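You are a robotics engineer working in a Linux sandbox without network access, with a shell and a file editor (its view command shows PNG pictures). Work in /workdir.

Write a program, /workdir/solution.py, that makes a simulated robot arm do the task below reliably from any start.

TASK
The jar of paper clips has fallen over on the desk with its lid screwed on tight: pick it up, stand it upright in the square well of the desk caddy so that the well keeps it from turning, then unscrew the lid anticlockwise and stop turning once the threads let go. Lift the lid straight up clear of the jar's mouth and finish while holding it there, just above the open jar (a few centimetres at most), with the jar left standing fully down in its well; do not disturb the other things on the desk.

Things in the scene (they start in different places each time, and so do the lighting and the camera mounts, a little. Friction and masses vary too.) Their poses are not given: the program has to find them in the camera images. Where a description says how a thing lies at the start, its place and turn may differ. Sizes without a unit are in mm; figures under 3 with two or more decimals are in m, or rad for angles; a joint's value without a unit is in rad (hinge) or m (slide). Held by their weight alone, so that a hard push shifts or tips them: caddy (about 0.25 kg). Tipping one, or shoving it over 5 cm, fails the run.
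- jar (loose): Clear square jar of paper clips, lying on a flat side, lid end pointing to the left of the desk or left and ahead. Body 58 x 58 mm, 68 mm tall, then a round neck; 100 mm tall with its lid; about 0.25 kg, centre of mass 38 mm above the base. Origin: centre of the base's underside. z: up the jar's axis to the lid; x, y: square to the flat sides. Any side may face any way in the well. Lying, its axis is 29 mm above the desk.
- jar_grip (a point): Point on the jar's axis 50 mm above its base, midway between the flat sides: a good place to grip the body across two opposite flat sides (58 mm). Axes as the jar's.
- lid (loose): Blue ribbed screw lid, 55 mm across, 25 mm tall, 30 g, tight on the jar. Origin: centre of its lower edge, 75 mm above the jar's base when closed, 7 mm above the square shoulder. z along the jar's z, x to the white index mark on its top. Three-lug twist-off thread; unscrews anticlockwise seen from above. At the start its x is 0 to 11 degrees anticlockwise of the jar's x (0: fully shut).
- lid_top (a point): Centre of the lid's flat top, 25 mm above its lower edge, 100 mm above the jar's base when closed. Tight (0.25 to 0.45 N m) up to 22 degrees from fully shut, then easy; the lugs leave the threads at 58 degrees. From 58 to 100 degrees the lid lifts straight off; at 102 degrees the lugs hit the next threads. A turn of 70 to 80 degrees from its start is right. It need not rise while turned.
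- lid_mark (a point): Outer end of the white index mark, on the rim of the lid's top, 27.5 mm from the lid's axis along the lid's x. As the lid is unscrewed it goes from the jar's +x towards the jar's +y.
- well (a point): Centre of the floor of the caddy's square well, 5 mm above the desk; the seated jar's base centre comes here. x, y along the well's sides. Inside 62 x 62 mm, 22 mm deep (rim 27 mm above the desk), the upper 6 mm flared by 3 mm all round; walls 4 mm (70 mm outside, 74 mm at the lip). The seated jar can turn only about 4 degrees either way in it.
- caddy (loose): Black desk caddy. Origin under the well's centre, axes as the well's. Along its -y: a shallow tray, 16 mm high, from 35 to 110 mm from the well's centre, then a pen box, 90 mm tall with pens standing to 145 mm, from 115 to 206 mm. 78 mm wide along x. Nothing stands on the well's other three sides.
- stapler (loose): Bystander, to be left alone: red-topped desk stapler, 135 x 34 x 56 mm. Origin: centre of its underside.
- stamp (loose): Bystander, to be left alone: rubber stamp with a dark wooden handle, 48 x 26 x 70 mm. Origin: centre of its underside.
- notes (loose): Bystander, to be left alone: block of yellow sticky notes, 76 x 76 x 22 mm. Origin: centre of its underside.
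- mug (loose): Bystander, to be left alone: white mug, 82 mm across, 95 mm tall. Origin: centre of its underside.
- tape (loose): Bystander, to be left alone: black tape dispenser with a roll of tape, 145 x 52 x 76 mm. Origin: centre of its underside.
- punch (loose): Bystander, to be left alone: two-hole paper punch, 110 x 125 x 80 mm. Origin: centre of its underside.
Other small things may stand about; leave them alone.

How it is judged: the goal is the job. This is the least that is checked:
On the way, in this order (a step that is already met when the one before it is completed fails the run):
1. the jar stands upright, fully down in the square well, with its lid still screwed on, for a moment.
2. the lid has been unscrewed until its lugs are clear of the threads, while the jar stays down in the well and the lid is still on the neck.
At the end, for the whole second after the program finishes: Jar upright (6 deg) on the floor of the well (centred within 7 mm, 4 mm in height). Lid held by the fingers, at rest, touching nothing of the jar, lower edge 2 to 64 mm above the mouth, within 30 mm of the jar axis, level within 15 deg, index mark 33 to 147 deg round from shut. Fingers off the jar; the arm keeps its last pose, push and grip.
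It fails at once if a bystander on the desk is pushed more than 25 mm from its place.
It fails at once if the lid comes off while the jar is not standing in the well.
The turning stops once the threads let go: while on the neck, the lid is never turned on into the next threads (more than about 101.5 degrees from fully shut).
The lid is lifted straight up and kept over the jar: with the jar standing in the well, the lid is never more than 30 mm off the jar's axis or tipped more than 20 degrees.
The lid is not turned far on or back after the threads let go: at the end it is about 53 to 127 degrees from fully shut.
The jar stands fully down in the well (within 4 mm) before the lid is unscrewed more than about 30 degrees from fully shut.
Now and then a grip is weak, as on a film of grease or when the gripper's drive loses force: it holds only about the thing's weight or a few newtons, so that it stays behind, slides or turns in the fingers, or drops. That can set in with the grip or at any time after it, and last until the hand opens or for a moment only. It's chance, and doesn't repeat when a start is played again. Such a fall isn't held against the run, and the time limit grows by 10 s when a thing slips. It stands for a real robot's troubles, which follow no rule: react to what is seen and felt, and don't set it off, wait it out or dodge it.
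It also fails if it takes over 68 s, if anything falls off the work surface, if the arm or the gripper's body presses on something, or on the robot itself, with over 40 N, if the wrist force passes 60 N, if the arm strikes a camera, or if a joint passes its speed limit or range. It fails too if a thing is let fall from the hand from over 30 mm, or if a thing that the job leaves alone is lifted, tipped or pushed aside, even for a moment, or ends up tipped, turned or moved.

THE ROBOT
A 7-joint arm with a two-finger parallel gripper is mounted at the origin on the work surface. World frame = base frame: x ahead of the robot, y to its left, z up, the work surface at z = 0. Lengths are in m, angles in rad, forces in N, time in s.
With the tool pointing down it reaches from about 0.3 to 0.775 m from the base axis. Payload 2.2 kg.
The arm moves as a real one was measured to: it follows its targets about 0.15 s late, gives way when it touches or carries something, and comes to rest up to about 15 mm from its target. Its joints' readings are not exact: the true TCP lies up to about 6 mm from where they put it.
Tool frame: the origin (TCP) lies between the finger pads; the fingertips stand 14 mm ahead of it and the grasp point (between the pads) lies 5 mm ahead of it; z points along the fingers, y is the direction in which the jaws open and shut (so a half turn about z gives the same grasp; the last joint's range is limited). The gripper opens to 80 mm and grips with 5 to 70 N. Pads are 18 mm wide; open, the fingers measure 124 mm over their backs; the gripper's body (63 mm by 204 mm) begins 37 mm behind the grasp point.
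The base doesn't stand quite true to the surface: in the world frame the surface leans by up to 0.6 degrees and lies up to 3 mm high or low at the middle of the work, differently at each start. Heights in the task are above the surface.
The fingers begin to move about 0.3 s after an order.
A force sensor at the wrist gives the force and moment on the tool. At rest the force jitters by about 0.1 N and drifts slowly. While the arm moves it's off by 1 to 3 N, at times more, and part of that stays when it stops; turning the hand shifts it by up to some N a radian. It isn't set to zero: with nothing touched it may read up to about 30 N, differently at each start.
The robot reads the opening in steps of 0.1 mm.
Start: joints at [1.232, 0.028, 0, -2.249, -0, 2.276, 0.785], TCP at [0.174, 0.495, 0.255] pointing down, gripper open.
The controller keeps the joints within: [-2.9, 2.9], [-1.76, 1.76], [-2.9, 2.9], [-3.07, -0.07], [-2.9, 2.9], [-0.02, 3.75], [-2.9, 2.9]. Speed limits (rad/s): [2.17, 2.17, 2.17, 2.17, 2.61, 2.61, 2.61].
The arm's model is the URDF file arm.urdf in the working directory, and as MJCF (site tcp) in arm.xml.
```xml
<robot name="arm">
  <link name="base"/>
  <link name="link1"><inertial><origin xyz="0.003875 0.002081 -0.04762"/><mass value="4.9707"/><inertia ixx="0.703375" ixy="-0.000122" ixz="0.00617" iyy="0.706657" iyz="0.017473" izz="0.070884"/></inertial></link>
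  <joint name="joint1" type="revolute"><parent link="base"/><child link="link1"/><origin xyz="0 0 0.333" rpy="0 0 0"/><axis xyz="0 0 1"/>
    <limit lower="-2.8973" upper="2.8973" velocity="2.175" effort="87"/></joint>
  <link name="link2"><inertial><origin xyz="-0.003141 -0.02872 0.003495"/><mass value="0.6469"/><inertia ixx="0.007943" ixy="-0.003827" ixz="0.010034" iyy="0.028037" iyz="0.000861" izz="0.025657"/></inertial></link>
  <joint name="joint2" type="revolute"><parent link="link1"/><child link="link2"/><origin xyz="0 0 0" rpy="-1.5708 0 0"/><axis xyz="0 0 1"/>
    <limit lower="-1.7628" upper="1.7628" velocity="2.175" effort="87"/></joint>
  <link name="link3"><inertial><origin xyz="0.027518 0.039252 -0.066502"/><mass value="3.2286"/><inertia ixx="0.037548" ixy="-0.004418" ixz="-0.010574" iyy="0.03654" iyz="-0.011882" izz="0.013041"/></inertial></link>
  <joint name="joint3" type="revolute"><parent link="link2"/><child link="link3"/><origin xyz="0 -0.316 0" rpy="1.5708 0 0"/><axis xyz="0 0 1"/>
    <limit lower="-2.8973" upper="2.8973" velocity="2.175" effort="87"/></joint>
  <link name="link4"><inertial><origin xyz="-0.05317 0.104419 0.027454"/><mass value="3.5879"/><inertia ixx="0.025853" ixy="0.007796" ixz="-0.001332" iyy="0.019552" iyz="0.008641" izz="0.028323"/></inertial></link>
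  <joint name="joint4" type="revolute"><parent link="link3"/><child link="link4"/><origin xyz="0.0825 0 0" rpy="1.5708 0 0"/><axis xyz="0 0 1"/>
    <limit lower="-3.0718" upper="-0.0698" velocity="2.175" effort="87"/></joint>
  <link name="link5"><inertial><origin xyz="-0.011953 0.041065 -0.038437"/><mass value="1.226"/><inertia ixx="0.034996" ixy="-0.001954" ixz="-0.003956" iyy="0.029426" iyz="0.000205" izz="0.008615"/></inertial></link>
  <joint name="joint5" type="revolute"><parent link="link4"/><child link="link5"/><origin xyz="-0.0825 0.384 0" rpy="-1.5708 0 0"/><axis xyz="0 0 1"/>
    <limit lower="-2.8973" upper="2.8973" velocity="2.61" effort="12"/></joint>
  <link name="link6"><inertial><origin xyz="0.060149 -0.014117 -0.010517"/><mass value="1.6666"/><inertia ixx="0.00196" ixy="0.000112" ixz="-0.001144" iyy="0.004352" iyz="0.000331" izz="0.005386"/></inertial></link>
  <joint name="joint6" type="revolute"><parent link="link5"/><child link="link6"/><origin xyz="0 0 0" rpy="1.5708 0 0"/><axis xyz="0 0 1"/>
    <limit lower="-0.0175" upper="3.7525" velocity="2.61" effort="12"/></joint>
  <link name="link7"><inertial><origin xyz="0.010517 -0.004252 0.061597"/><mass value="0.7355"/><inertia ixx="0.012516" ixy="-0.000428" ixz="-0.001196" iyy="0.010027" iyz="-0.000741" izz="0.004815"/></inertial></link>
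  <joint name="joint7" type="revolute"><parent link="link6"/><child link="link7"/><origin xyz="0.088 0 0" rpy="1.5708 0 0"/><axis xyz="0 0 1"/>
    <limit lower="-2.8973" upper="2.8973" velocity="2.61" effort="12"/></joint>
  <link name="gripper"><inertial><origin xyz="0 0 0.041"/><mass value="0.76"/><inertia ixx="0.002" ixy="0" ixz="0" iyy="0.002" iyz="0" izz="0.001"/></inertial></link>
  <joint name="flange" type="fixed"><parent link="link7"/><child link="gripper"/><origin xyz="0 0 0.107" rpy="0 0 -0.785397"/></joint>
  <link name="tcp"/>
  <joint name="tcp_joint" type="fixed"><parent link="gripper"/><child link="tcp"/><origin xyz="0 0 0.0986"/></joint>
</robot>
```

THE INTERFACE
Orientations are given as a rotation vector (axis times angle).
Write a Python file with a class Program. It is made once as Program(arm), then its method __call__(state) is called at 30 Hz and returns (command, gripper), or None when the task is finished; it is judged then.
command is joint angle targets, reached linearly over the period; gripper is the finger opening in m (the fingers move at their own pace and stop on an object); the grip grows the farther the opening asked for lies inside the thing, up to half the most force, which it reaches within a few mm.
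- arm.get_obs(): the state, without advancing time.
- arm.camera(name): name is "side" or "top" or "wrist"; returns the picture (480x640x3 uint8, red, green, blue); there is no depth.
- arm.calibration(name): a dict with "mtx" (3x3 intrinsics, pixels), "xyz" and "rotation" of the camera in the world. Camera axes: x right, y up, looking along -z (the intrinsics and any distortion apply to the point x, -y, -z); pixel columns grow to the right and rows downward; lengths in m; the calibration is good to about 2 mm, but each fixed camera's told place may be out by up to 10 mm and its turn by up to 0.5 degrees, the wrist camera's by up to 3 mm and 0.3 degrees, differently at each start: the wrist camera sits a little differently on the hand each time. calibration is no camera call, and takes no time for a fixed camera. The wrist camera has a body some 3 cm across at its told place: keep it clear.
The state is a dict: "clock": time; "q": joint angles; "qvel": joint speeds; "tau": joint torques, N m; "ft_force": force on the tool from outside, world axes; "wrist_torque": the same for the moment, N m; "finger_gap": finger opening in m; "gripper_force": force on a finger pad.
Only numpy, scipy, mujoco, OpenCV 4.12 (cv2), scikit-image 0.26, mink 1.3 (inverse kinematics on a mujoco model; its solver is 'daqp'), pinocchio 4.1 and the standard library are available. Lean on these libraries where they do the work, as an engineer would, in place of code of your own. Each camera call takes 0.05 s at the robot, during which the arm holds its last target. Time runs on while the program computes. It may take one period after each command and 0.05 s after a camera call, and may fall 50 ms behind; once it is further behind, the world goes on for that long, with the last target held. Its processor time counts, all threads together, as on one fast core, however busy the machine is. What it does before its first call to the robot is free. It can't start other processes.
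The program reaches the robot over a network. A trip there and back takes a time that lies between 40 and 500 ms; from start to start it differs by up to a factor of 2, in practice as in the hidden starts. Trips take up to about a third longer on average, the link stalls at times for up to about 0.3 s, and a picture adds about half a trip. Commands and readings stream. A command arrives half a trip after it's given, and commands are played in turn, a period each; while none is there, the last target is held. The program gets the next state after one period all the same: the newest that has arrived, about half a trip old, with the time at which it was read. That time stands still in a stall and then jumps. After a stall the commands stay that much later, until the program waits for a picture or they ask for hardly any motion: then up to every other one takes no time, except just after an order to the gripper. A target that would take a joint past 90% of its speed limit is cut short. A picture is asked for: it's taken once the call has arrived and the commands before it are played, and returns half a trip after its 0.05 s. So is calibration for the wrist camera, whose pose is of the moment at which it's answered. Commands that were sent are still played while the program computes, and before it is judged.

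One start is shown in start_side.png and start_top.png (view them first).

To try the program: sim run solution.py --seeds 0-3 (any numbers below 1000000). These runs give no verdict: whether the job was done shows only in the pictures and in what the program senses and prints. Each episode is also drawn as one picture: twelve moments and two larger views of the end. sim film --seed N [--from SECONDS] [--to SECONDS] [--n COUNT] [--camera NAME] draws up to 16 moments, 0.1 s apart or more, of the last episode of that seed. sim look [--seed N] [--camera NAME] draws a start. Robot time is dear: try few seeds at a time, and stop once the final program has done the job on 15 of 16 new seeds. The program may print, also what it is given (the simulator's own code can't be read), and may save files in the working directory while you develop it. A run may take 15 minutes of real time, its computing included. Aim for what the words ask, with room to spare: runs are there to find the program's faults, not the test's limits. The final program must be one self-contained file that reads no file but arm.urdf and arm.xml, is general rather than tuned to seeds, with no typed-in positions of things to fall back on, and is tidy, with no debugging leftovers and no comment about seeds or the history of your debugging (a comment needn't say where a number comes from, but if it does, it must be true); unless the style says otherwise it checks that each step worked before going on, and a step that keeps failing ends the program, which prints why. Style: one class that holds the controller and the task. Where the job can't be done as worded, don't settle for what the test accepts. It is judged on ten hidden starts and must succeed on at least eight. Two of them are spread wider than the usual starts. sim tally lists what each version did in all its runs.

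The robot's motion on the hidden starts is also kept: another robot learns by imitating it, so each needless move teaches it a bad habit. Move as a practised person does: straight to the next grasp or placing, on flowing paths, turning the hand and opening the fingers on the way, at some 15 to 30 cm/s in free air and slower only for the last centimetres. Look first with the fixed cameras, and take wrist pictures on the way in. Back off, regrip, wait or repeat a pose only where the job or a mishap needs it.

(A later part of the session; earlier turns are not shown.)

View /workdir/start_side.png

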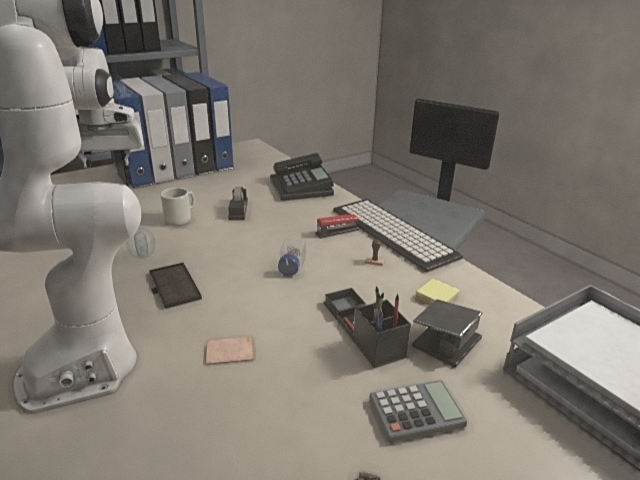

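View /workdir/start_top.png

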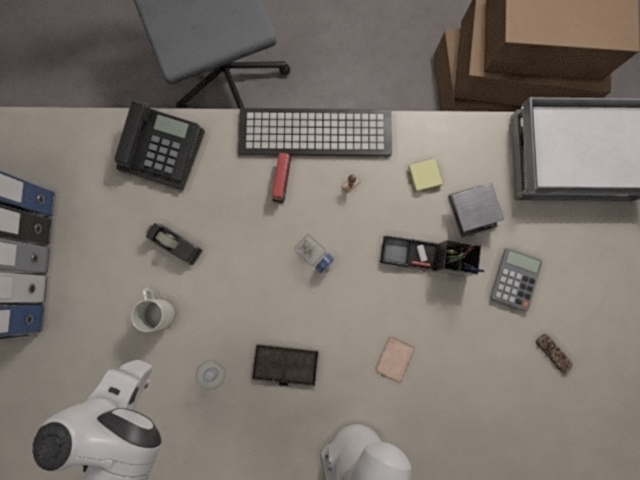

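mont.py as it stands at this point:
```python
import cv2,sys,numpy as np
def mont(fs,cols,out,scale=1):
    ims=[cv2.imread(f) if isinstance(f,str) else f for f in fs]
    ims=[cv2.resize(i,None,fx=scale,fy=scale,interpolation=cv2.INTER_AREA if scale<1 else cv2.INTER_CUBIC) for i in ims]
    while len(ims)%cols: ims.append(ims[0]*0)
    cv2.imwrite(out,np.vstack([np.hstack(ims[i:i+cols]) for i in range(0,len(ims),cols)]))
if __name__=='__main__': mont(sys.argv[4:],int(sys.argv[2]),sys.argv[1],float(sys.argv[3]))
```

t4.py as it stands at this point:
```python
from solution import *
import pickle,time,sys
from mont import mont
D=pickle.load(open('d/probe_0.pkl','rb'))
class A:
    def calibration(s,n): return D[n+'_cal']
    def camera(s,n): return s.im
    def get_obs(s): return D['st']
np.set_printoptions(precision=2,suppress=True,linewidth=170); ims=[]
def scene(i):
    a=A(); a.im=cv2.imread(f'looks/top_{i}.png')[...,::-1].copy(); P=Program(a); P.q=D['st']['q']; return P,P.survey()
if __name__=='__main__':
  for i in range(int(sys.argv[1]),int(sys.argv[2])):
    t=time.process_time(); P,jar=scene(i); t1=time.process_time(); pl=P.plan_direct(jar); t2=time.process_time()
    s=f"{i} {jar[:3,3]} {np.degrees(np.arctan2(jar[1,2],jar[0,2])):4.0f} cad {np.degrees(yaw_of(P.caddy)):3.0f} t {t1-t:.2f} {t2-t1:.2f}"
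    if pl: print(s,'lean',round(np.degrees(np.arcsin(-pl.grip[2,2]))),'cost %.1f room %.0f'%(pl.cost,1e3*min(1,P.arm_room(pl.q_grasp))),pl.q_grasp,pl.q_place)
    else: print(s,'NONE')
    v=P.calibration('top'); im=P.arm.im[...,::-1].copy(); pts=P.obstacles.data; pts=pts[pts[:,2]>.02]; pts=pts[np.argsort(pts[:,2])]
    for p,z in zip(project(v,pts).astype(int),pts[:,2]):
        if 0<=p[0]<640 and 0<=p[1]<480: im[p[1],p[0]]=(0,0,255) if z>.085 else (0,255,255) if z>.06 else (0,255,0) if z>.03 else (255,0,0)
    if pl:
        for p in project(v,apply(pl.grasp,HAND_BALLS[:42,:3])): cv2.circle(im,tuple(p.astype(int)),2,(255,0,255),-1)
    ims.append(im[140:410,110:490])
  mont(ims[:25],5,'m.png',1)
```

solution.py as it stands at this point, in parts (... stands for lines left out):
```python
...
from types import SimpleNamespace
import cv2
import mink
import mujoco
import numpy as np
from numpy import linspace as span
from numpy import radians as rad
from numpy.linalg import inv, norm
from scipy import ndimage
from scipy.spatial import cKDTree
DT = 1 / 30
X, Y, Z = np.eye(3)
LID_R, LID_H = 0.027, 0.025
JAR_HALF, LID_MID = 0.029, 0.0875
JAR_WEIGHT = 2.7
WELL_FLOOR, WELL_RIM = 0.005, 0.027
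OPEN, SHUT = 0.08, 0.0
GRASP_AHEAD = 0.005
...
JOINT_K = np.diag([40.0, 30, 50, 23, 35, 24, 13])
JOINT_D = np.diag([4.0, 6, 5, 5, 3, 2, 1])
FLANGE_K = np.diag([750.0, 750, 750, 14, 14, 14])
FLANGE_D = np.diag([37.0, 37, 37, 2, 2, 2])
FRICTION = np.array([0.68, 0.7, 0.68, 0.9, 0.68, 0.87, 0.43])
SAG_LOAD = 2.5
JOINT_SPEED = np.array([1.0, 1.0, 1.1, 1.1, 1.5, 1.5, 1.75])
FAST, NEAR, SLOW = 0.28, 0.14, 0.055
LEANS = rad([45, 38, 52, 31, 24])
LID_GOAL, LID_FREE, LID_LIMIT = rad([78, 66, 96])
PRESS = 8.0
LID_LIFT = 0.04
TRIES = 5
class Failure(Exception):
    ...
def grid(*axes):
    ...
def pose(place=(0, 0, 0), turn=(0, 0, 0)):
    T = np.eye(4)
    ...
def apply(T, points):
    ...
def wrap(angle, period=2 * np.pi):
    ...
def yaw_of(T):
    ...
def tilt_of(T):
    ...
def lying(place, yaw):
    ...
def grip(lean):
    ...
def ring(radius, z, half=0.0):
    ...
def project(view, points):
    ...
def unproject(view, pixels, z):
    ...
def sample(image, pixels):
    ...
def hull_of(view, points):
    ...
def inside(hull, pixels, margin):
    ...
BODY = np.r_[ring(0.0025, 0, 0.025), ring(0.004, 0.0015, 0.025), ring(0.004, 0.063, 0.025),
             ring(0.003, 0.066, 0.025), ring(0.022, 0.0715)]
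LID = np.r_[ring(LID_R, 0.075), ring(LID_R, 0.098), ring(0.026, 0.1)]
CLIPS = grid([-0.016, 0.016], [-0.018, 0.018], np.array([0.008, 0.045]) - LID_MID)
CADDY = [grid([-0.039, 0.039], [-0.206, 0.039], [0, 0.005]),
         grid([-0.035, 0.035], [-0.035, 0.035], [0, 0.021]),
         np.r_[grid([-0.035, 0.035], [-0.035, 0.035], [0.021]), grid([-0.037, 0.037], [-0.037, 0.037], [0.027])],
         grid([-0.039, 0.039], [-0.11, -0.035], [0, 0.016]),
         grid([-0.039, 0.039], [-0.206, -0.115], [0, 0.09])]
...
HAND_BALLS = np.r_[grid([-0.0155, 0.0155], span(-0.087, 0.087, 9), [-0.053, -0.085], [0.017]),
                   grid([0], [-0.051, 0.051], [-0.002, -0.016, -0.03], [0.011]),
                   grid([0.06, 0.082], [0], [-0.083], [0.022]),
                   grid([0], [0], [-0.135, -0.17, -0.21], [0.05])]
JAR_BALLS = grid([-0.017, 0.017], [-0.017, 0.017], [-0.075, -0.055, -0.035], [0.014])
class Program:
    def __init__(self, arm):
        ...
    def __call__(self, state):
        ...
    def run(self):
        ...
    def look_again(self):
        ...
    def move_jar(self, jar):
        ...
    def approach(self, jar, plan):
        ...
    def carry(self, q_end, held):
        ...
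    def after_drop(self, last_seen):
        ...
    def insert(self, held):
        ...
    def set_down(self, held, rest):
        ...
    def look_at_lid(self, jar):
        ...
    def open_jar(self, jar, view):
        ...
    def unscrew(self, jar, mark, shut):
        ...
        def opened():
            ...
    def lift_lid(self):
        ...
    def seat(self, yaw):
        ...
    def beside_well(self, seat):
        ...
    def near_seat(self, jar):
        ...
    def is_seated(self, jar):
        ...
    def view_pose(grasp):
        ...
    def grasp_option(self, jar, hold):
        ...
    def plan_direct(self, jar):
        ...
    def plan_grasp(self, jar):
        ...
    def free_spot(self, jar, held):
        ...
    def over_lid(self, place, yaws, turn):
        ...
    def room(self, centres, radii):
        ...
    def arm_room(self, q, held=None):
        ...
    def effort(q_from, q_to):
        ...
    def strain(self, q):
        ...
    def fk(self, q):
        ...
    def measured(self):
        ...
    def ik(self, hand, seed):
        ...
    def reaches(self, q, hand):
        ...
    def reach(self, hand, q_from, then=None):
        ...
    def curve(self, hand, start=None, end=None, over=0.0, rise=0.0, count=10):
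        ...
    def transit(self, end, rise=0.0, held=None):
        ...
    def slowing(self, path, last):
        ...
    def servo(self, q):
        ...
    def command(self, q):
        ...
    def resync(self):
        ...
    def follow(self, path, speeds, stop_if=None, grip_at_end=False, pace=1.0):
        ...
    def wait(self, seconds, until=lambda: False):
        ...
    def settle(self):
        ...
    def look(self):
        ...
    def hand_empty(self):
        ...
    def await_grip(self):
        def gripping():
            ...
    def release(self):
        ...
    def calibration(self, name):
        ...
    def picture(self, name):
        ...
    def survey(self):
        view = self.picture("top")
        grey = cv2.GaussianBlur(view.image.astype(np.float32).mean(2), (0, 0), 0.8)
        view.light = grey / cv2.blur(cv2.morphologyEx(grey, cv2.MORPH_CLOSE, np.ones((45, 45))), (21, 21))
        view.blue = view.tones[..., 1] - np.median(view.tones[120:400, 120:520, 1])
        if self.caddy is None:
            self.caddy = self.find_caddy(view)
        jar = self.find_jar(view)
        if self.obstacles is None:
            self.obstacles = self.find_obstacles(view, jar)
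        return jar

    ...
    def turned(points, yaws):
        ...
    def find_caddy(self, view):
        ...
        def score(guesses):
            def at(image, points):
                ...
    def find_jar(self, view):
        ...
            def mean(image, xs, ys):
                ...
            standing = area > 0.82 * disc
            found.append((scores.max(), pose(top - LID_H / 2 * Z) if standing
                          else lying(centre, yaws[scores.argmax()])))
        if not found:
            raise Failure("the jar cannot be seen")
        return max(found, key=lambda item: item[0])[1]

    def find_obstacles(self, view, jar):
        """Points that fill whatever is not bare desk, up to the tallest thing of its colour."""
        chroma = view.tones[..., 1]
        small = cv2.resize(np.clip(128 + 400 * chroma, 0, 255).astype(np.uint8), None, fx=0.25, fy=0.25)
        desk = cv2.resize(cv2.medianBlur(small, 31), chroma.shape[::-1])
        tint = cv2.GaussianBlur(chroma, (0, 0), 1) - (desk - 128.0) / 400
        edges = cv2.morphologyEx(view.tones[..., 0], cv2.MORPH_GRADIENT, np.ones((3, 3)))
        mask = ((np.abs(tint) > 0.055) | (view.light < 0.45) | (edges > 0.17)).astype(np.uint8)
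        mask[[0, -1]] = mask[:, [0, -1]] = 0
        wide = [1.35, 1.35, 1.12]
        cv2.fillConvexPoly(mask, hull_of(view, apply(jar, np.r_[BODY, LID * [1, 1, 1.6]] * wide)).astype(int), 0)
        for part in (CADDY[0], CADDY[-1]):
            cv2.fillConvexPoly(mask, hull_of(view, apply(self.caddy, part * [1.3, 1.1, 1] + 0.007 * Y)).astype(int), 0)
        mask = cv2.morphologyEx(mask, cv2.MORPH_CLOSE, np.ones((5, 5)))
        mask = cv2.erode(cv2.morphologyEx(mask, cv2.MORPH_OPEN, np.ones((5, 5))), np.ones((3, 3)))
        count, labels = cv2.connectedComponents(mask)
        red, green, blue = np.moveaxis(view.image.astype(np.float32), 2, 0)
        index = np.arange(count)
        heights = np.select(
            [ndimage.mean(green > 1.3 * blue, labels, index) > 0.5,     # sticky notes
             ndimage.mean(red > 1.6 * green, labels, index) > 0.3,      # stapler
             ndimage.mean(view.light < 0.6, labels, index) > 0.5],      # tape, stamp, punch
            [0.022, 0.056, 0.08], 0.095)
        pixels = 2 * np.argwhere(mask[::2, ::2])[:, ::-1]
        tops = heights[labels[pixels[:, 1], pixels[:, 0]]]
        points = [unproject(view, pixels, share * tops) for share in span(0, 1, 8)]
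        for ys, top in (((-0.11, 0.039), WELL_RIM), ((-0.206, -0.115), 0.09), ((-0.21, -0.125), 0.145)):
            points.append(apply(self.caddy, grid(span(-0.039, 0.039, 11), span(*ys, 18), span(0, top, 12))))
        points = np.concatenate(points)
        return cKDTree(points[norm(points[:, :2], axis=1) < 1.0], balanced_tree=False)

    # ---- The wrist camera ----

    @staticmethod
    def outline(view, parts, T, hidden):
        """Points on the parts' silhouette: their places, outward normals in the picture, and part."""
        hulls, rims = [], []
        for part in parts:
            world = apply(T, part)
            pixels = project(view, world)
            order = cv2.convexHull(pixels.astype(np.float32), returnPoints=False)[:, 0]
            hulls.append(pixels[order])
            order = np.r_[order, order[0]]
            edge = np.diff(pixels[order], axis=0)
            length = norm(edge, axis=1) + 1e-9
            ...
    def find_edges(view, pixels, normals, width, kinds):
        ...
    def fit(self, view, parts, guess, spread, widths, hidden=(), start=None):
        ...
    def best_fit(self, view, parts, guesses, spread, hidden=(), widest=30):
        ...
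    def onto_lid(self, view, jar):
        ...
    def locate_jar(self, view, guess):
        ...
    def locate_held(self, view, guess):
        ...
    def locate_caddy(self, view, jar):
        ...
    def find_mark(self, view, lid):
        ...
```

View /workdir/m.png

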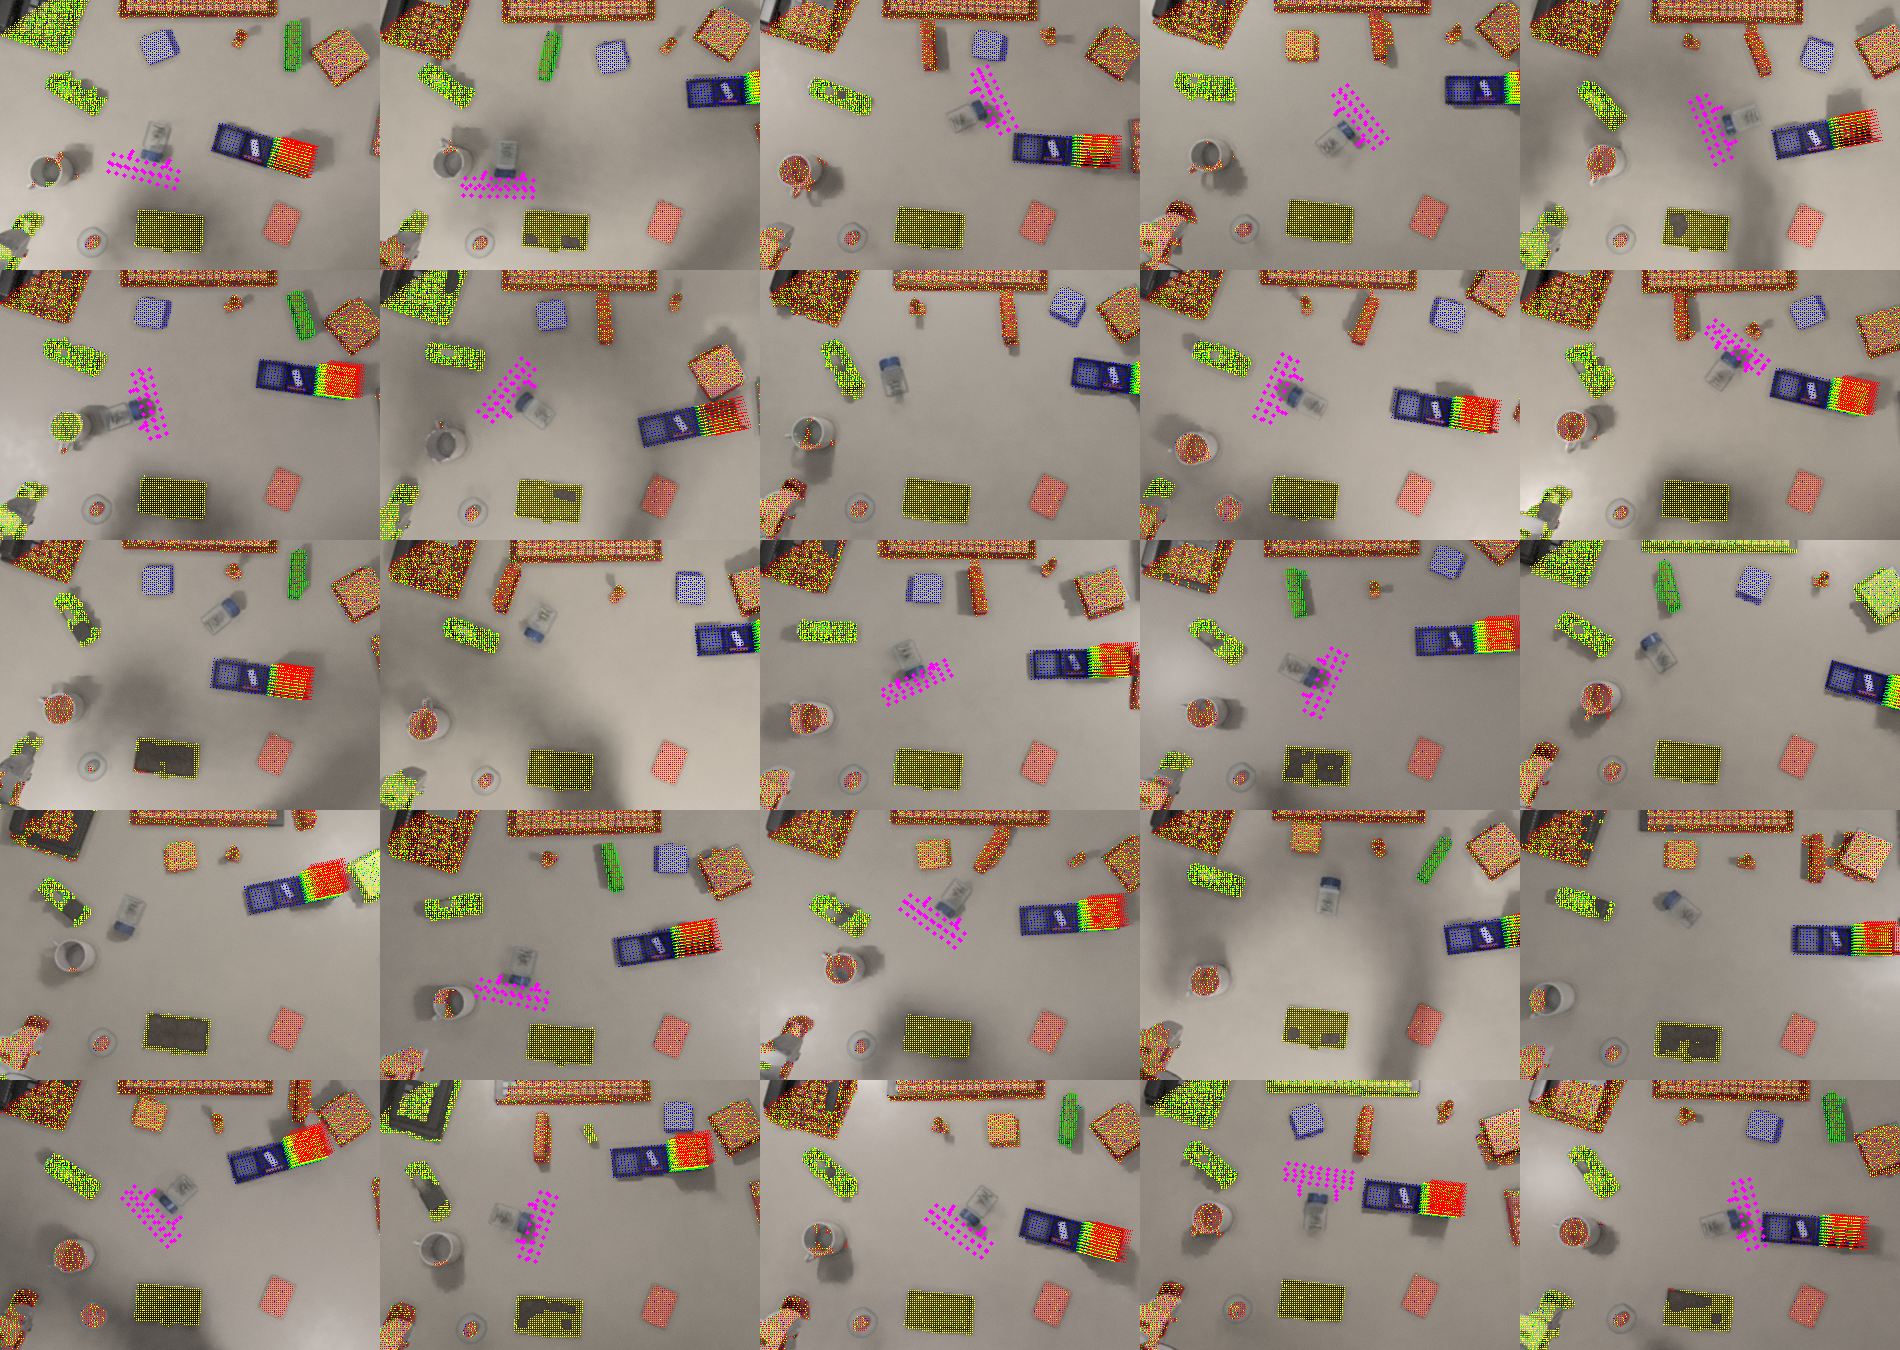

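```bash
cd /workdir; python - <<'E'
import cv2,numpy as np
from mont import mont
ims=[]
for i in (1,15,21):
    im=cv2.imread(f'looks/top_{i}.png')[145:345,120:420]; f=np.log(im.astype(np.float32)+15); f=cv2.GaussianBlur(f,(0,0),1.1)
    br=f[...,0]-f[...,2]; br-=np.median(br); gr=f[...,1]-f[...,2]; gr-=np.median(gr)
    c=np.clip(128+np.stack([br*900,gr*900,br*0],-1),0,255).astype(np.uint8)
    ims+= [im,c,cv2.imread(f'looks/side_{i}.png')[130:330,130:430]]
    print(np.percentile(br,[0.1,.5,1,5,95,98]),np.percentile(gr,[.1,.5,1,5,95,99]))
mont(ims,3,'m.png',2.2)
E
```

View /workdir/m.png

```text
[-0.52194917 -0.44460102 -0.2073565  -0.01435335  0.07302887  0.10437433] [-0.57292454 -0.47814003 -0.20974022 -0.00346949  0.02705514  0.04346658]
[-0.16963431 -0.15963161 -0.13427064 -0.00805242  0.04947693  0.07404607] [-0.20563995 -0.07257529 -0.03344829 -0.00331974  0.01931622  0.02752162]
[-0.24690683 -0.19332111 -0.17723546 -0.01892002  0.05595851  0.071015  ] [-0.278586   -0.22998197 -0.15906194 -0.00430012  0.02206769  0.03207642]
```

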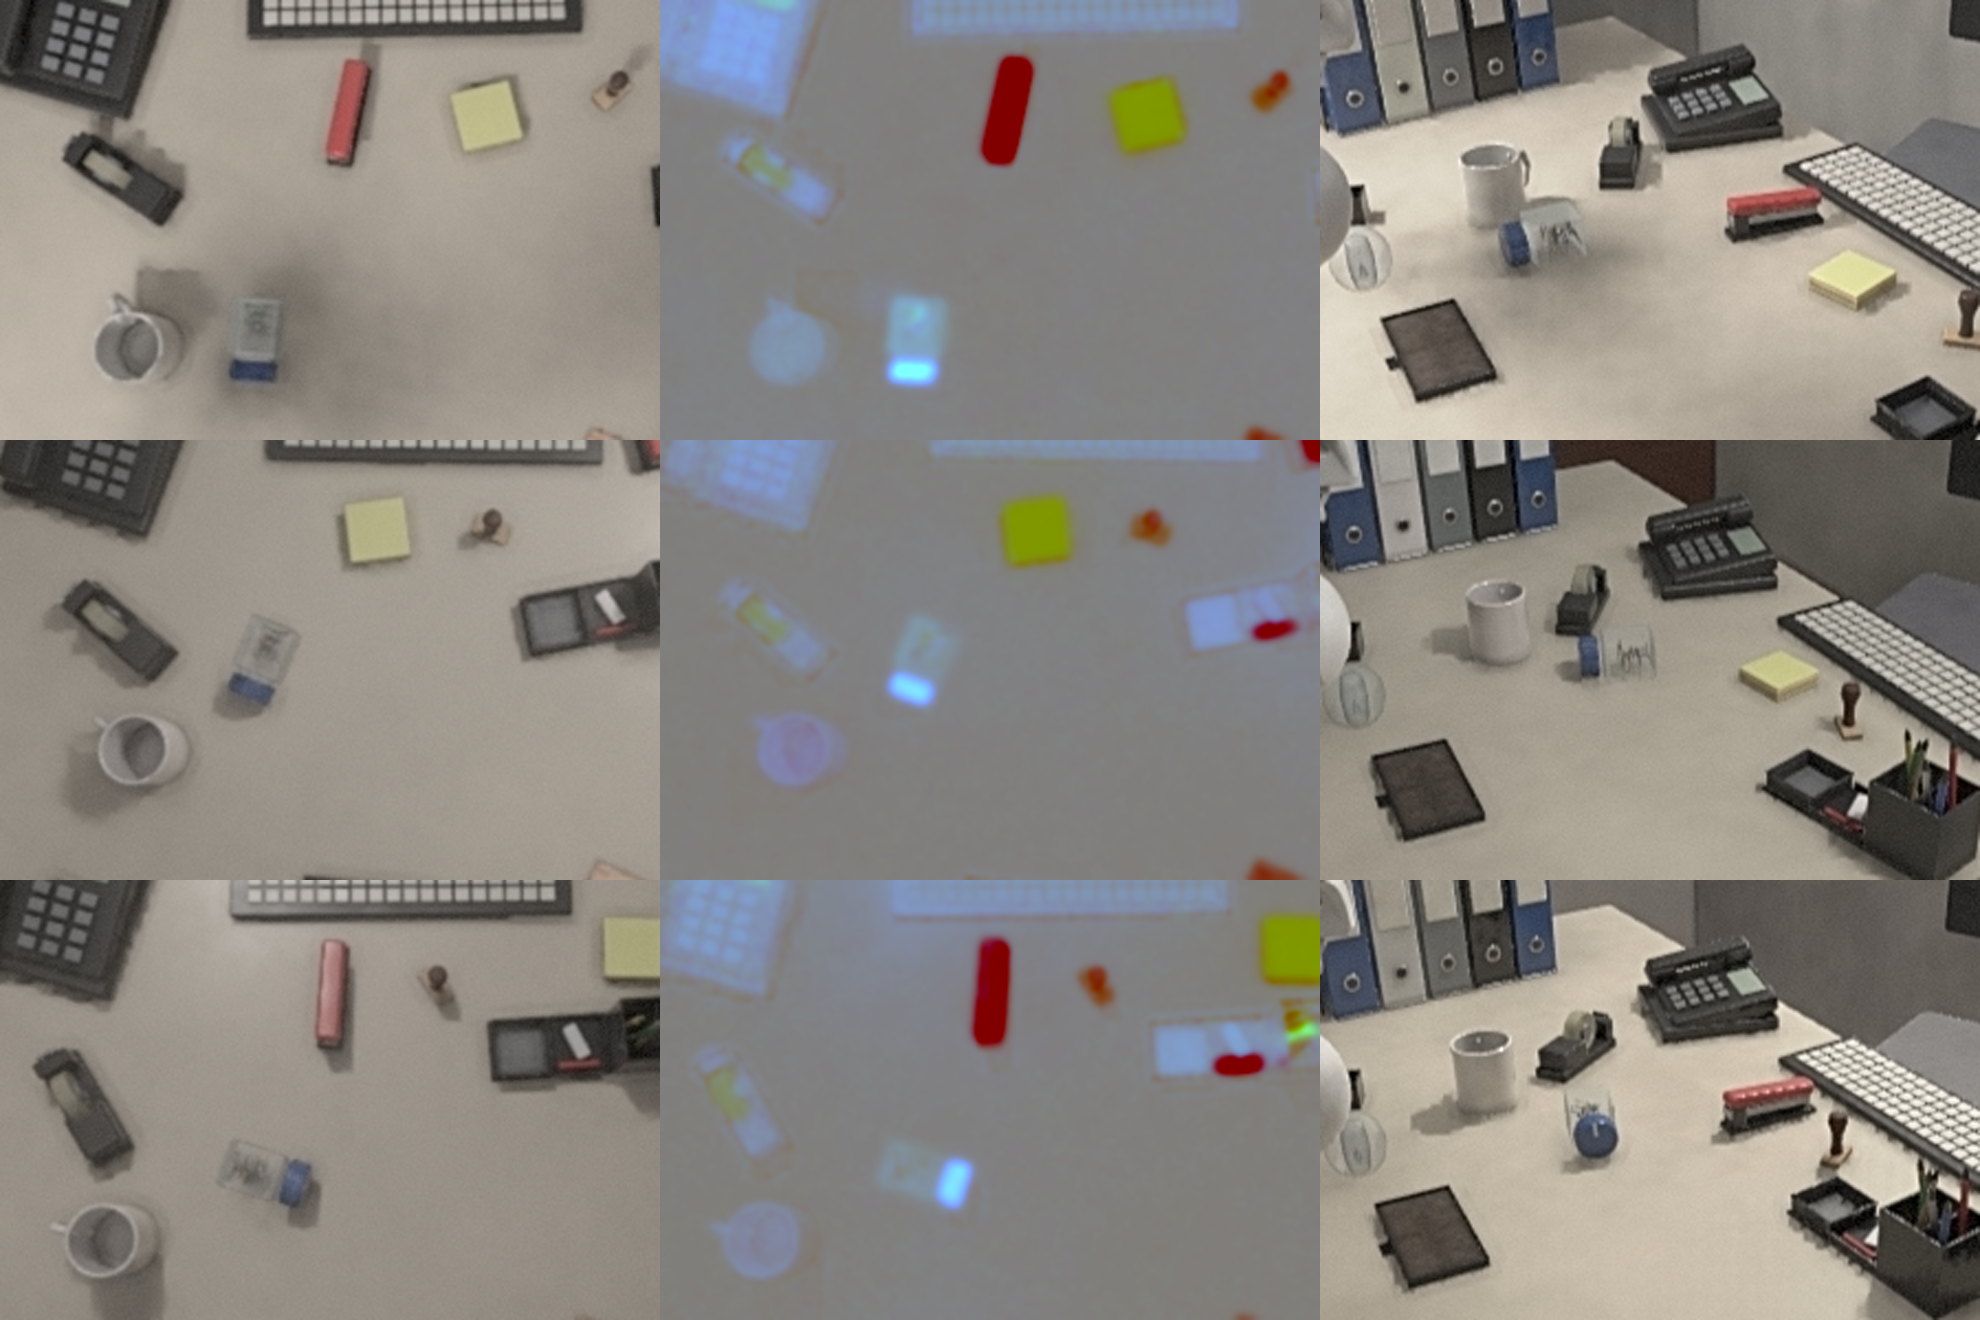

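```bash
cd /workdir; cat > ed.py <<'E'
import re
def sub(a,b,f='solution.py'):
    s=open(f).read(); assert s.count(a)==1,(s.count(a),a); open(f,'w').write(s.replace(a,b))
def meth(name,new,f='solution.py'):
    s=open(f).read(); m=re.search(r'(    @staticmethod\n)?    def %s\(.*?\n(?=\n    (def |@|# ----)|\Z)'%name,s,re.S); assert m,name
    open(f,'w').write(s[:m.start()]+new.strip('\n')+'\n'+s[m.end():])
E
python - <<'E'
from ed import *
meth('find_obstacles','''
    def find_obstacles(self, view, jar):
        """Points that fill whatever is not bare desk, up to the tallest thing of its colour."""
        def tint(channel):
            """A colour's log ratio to red, less the desk's nearby."""
            logs = cv2.log(view.image.astype(np.float32) + 15)
            ratio = cv2.GaussianBlur(logs[..., channel] - logs[..., 0], (0, 0), 1.1)
            middle = np.median(ratio[120:400, 120:520])
            small = cv2.resize(np.clip(128 + 800 * (ratio - middle), 0, 255).astype(np.uint8), (160, 120))
            return ratio - middle - (cv2.resize(cv2.medianBlur(small, 35), ratio.shape[::-1]) - 128.0) / 800

        def patches(mask, least, grow):
            _, labels, stats, _ = cv2.connectedComponentsWithStats(mask.astype(np.uint8))
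            big = mask & (stats[labels, cv2.CC_STAT_AREA] > least)
            return cv2.dilate(big.astype(np.uint8), cv2.getStructuringElement(cv2.MORPH_ELLIPSE, (grow, grow))) > 0

        green, blue = tint(1), tint(2)
        mask = ((np.hypot(green, blue) > 0.028) | (view.light < 0.42)).astype(np.uint8)
        known = [apply(jar, np.r_[BODY, LID * [1, 1, 1.8]] * [1.4, 1.4, 1.12])]
        known += [apply(self.caddy, part * [1.35, 1.12, 1] + 0.008 * Y) for part in (CADDY[0], CADDY[-1])]
        for points in known:
            cv2.fillConvexPoly(mask, hull_of(view, points).round().astype(int), 0)
        mask = cv2.morphologyEx(patches(mask > 0, 40, 1).astype(np.uint8), cv2.MORPH_CLOSE, np.ones((7, 7))) > 0
        dark = patches(mask & (view.light < 0.6), 60, 7)
        tall = np.where(dark, 0.08, 0.096)                                      # punch, tape, stamp; mug
        roll = patches(dark & (green - blue > 0.035) & (green > 0.015), 25, 1)
        tall[dark & patches(roll, 0, 91) & ~patches(roll, 0, 27)] = 0.056       # the tape dispenser's nose
        tall[patches(green < -0.1, 300, 9)] = 0.056                             # stapler
        tall[patches((blue < -0.08) & (green > 0), 300, 9)] = 0.024             # sticky notes
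        mug = patches(mask & (blue > 0.02) & (np.abs(green) < 0.06) & (view.light > 0.6), 250, 9)
        tall[mug & patches(mask, 0, 1) & ~patches(roll, 0, 15)] = 0.096
        tall *= mask
        columns, points = grid(np.arange(0.1, 0.95, 0.004), np.arange(-0.6, 0.65, 0.004), [0.0]), []
        for z in np.arange(0.008, 0.1, 0.008):
            columns = columns[sample(tall, project(view, columns + z * Z)) > z - 0.002]
            points.append(columns + z * Z)
        for ys, top in (((-0.11, 0.039), WELL_RIM), ((-0.206, -0.115), 0.09), ((-0.21, -0.125), 0.145)):
            points.append(apply(self.caddy, grid(span(-0.039, 0.039, 11), span(*ys, 18), span(0, top, 12))))
        return cKDTree(np.concatenate(points), balanced_tree=False)
''')
E
sed -i "s/ims\[:25\]/ims[:30]/; s/z>.085/z>.083/" t4.py; python t4.py 0 80 > o.txt; grep -c NONE o.txt; cut -c1-85 o.txt | awk '/NONE/ || $NF<15 || /lean (24|31)/'
```

View /workdir/m.png

```text
15
0 [0.42 0.26 0.03]  165 cad -17 t 0.36 0.03 lean 45 cost 2.9 room 21 [ 1.86  1.04 -0.
1 [0.37 0.34 0.03]  177 cad   2 t 0.22 0.02 lean 38 cost 3.5 room 20 [ 1.87  0.89 -0.
2 [0.54 0.08 0.03]  -66 cad  -5 t 0.22 0.02 lean 38 cost 3.2 room 24 [ 0.19  0.68 -0.
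3 [0.48 0.12 0.03]  -54 cad  -1 t 0.30 0.02 lean 45 cost 2.6 room 103 [ 0.26  0.66 -0
4 [0.5  0.11 0.03]  111 cad   9 t 0.19 0.04 lean 45 cost 2.6 room 82 [ 1.51  1.04 -0.
5 [0.46 0.31 0.03]  -75 cad  -9 t 0.22 0.03 lean 45 cost 2.5 room 88 [ 0.46  0.61 -0.
6 [0.48 0.29 0.03]   51 cad  10 t 0.21 0.04 lean 45 cost 3.7 room 28 [ 0.64  0.96 -0.
7 [0.59 0.33 0.03]    9 cad  -8 t 0.24 0.03 NONE
8 [0.49 0.26 0.03]   66 cad -10 t 0.21 0.04 lean 45 cost 3.6 room 43 [ 0.31  0.94  0.
9 [0.59 0.1  0.03]  -39 cad -14 t 0.22 0.01 lean 24 cost 7.8 room 13 [-0.05  0.77  0.
10 [0.65 0.04 0.03]  -54 cad  -9 t 0.21 0.00 NONE
11 [0.58 0.26 0.03]  153 cad   2 t 0.19 0.01 NONE
12 [0.48 0.26 0.03] -156 cad   0 t 0.22 0.03 lean 31 cost 3.9 room 38 [ 0.63  0.63 -0
13 [0.47 0.21 0.03] -114 cad   1 t 0.19 0.03 lean 45 cost 2.5 room 68 [ 1.26  0.75 -0
14 [0.57 0.32 0.03]   30 cad -17 t 0.26 0.00 NONE
15 [0.52 0.34 0.03]  159 cad  10 t 0.20 0.01 lean 24 cost 7.2 room 12 [ 1.28  0.81 -0
16 [0.38 0.3  0.03]  168 cad   8 t 0.20 0.03 lean 38 cost 4.9 room 12 [ 1.87  0.89 -0
17 [0.57 0.17 0.03]  144 cad   2 t 0.22 0.03 lean 45 cost 2.5 room 70 [ 1.39  1.08 -0
18 [0.64 0.16 0.03]  -12 cad   6 t 0.20 0.03 lean 31 cost 4.9 room 32 [ 0.13  1.11  0
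19 [0.6  0.27 0.03]   51 cad  -2 t 0.23 0.04 lean 31 cost 5.3 room 25 [ 0.25  1.11  0
20 [0.5  0.22 0.03]  132 cad  14 t 0.23 0.04 lean 45 cost 2.8 room 66 [ 1.58  0.99 -0
21 [0.45 0.29 0.03] -108 cad   5 t 0.23 0.03 lean 45 cost 2.6 room 79 [ 1.25  0.68 -0
22 [0.46 0.11 0.03]  144 cad -16 t 0.23 0.03 lean 45 cost 2.7 room 44 [ 1.57  1.04 -0
23 [0.52 0.19 0.03]   -9 cad  -8 t 0.22 0.03 lean 45 cost 3.0 room 29 [ 0.15  0.9   0
24 [0.46 0.1  0.03]  -78 cad  -6 t 0.22 0.02 lean 38 cost 3.1 room 22 [ 0.24  0.49 -0
25 [0.6  0.04 0.03]  -36 cad   2 t 0.24 0.01 NONE
26 [0.42 0.24 0.03]  162 cad  -9 t 0.19 0.03 lean 45 cost 2.9 room 83 [ 1.84  1.04 -0
27 [0.62 0.27 0.03]  -15 cad -18 t 0.25 0.03 lean 31 cost 4.4 room 27 [ 0.25  1.13  0
28 [0.44 0.24 0.03] -135 cad   9 t 0.26 0.03 lean 52 cost 4.3 room 39 [ 0.38  0.46  0
29 [0.61 0.08 0.03] -102 cad   1 t 0.24 0.02 lean 45 cost 6.1 room 6 [-0.03  0.72  0.
30 [0.55 0.24 0.03] -138 cad   6 t 0.20 0.03 lean 38 cost 3.2 room 67 [ 0.01  0.77  0
31 [0.63 0.33 0.03]   99 cad  13 t 0.28 0.05 lean 38 cost 4.1 room 36 [ 1.06  1.33 -0
32 [0.47 0.37 0.03]   75 cad   2 t 0.20 0.00 NONE
33 [0.63 0.25 0.03]  -75 cad -14 t 0.20 0.01 NONE
34 [0.51 0.37 0.03]   24 cad   5 t 0.27 0.00 NONE
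35 [0.59 0.14 0.03]   36 cad -13 t 0.18 0.02 lean 31 cost 7.1 room 12 [-0.01  0.94  0
36 [0.55 0.28 0.03]  144 cad  11 t 0.25 0.04 lean 45 cost 2.6 room 80 [ 1.51  1.09 -0
37 [0.59 0.22 0.03]  -81 cad   7 t 0.20 0.01 NONE
38 [0.51 0.24 0.03]  -24 cad  15 t 0.26 0.05 lean 52 cost 3.6 room 69 [ 0.08  0.97  0
39 [0.4  0.33 0.03]  165 cad   6 t 0.21 0.00 NONE
40 [0.6  0.06 0.03]  -96 cad  11 t 0.21 0.01 NONE
41 [0.66 0.27 0.03]   36 cad  -9 t 0.24 0.00 NONE
42 [0.63 0.1  0.03]  -39 cad  13 t 0.27 0.03 lean 38 cost 3.6 room 21 [-0.1   1.02  0
43 [0.54 0.16 0.03]  -36 cad  11 t 0.19 0.02 lean 45 cost 2.8 room 25 [-0.09  0.86  0
44 [0.53 0.17 0.03]   30 cad  -1 t 0.23 0.04 lean 45 cost 3.2 room 39 [ 0.39  0.97 -0
45 [0.61 0.18 0.03]   66 cad  11 t 0.20 0.00 NONE
46 [0.57 0.12 0.03]  105 cad  -1 t 0.20 0.04 lean 45 cost 2.7 room 27 [ 1.36  1.16 -0
47 [0.52 0.1  0.03] -156 cad   9 t 0.23 0.03 lean 31 cost 4.4 room 44 [ 0.12  0.62 -0
48 [0.41 0.23 0.03]  162 cad   7 t 0.21 0.02 lean 45 cost 2.8 room 80 [ 1.85  1.04 -0
49 [0.62 0.15 0.03]  -57 cad   6 t 0.32 0.00 NONE
50 [0.59 0.36 0.03]  -27 cad   3 t 0.19 0.05 lean 38 cost 5.2 room 52 [ 0.28  1.2   0
51 [0.45 0.13 0.03] -111 cad   8 t 0.19 0.03 lean 45 cost 2.8 room 82 [ 0.23  0.44 -0
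52 [0.58 0.19 0.03]  -30 cad  -1 t 0.19 0.02 lean 38 cost 3.6 room 20 [ 0.04  0.93  0
53 [0.52 0.08 0.03]   36 cad   3 t 0.23 0.03 lean 45 cost 3.4 room 62 [-0.06  0.89  0
54 [0.43 0.26 0.03] -102 cad   7 t 0.19 0.03 lean 52 cost 2.8 room 35 [ 1.26  0.73 -0
55 [0.46 0.19 0.03]  114 cad   1 t 0.22 0.04 lean 45 cost 2.8 room 42 [ 1.69  1.04 -0
56 [0.57 0.18 0.03]   93 cad   3 t 0.20 0.03 lean 38 cost 6.6 room 5 [ 1.29  1.12 -0.
57 [0.42 0.14 0.03]  120 cad  -9 t 0.22 0.03 lean 45 cost 3.1 room 27 [ 1.72  0.93 -0
58 [0.47 0.14 0.03] -153 cad  -8 t 0.18 0.03 lean 24 cost 5.8 room 111 [ 0.26  0.53 -
59 [0.56 0.16 0.03]   -6 cad   6 t 0.24 0.03 lean 38 cost 3.6 room 27 [ 0.14  0.91  0
60 [0.42 0.24 0.03]  153 cad -18 t 0.17 0.03 lean 45 cost 2.8 room 70 [ 1.85  1.01 -1
61 [0.49 0.33 0.03]  141 cad   2 t 0.24 0.01 lean 52 cost 6.5 room 6 [ 1.77  1.17 -0.
62 [0.5  0.35 0.03]   66 cad -11 t 0.20 0.03 lean 45 cost 3.5 room 40 [ 0.51  1.14  0
63 [0.53 0.39 0.03]  108 cad  -5 t 0.22 0.04 lean 31 cost 8.0 room 13 [ 1.47  1.22 -0
64 [0.57 0.12 0.03]  -24 cad   2 t 0.18 0.02 lean 45 cost 3.1 room 28 [-0.03  0.98  0
65 [0.51 0.01 0.03]  -48 cad -19 t 0.24 0.03 lean 38 cost 4.2 room 17 [ 0.18  0.7  -0
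66 [0.51 0.07 0.03]  -54 cad   0 t 0.19 0.02 lean 45 cost 2.7 room 30 [ 0.17  0.73 -0
67 [0.5  0.16 0.03]  150 cad  11 t 0.17 0.03 lean 45 cost 2.7 room 58 [ 1.53  1.05 -0
68 [0.63 0.14 0.03]    3 cad  -6 t 0.18 0.00 NONE
69 [0.5  0.31 0.03]  -81 cad -16 t 0.25 0.03 lean 45 cost 2.5 room 93 [ 0.39  0.65  0
70 [0.61 0.28 0.03]   12 cad  -7 t 0.17 0.04 lean 24 cost 6.7 room 62 [ 0.39  1.05  0
71 [0.53 0.33 0.03]   24 cad  -9 t 0.17 0.01 lean 24 cost 8.8 room 10 [ 0.57  0.88 -0
72 [0.66 0.01 0.03]  -12 cad  -8 t 0.26 0.02 lean 31 cost 5.9 room 17 [-0.04  1.14  0
73 [ 0.47 -0.02  0.03] -132 cad   6 t 0.23 0.03 lean 45 cost 3.3 room 34 [-0.12  0.44
74 [0.53 0.22 0.03]   90 cad  15 t 0.25 0.03 lean 45 cost 3.5 room 36 [ 1.44  1.26 -1
75 [0.5  0.13 0.03]  150 cad  16 t 0.23 0.03 lean 45 cost 2.8 room 49 [ 1.49  1.05 -0
76 [0.62 0.29 0.03]   72 cad -17 t 0.19 0.03 lean 31 cost 6.9 room 17 [ 0.23  1.21  0
77 [0.52 0.29 0.03]  171 cad   2 t 0.19 0.02 lean 45 cost 2.3 room 29 [ 1.53  1.05 -0
78 [0.52 0.35 0.03]   30 cad  -9 t 0.20 0.02 lean 24 cost 6.4 room 27 [ 0.6   0.9  -0
79 [0.55 0.05 0.03]  165 cad   3 t 0.24 0.03 lean 38 cost 3.0 room 76 [ 0.75  0.78 -0
```

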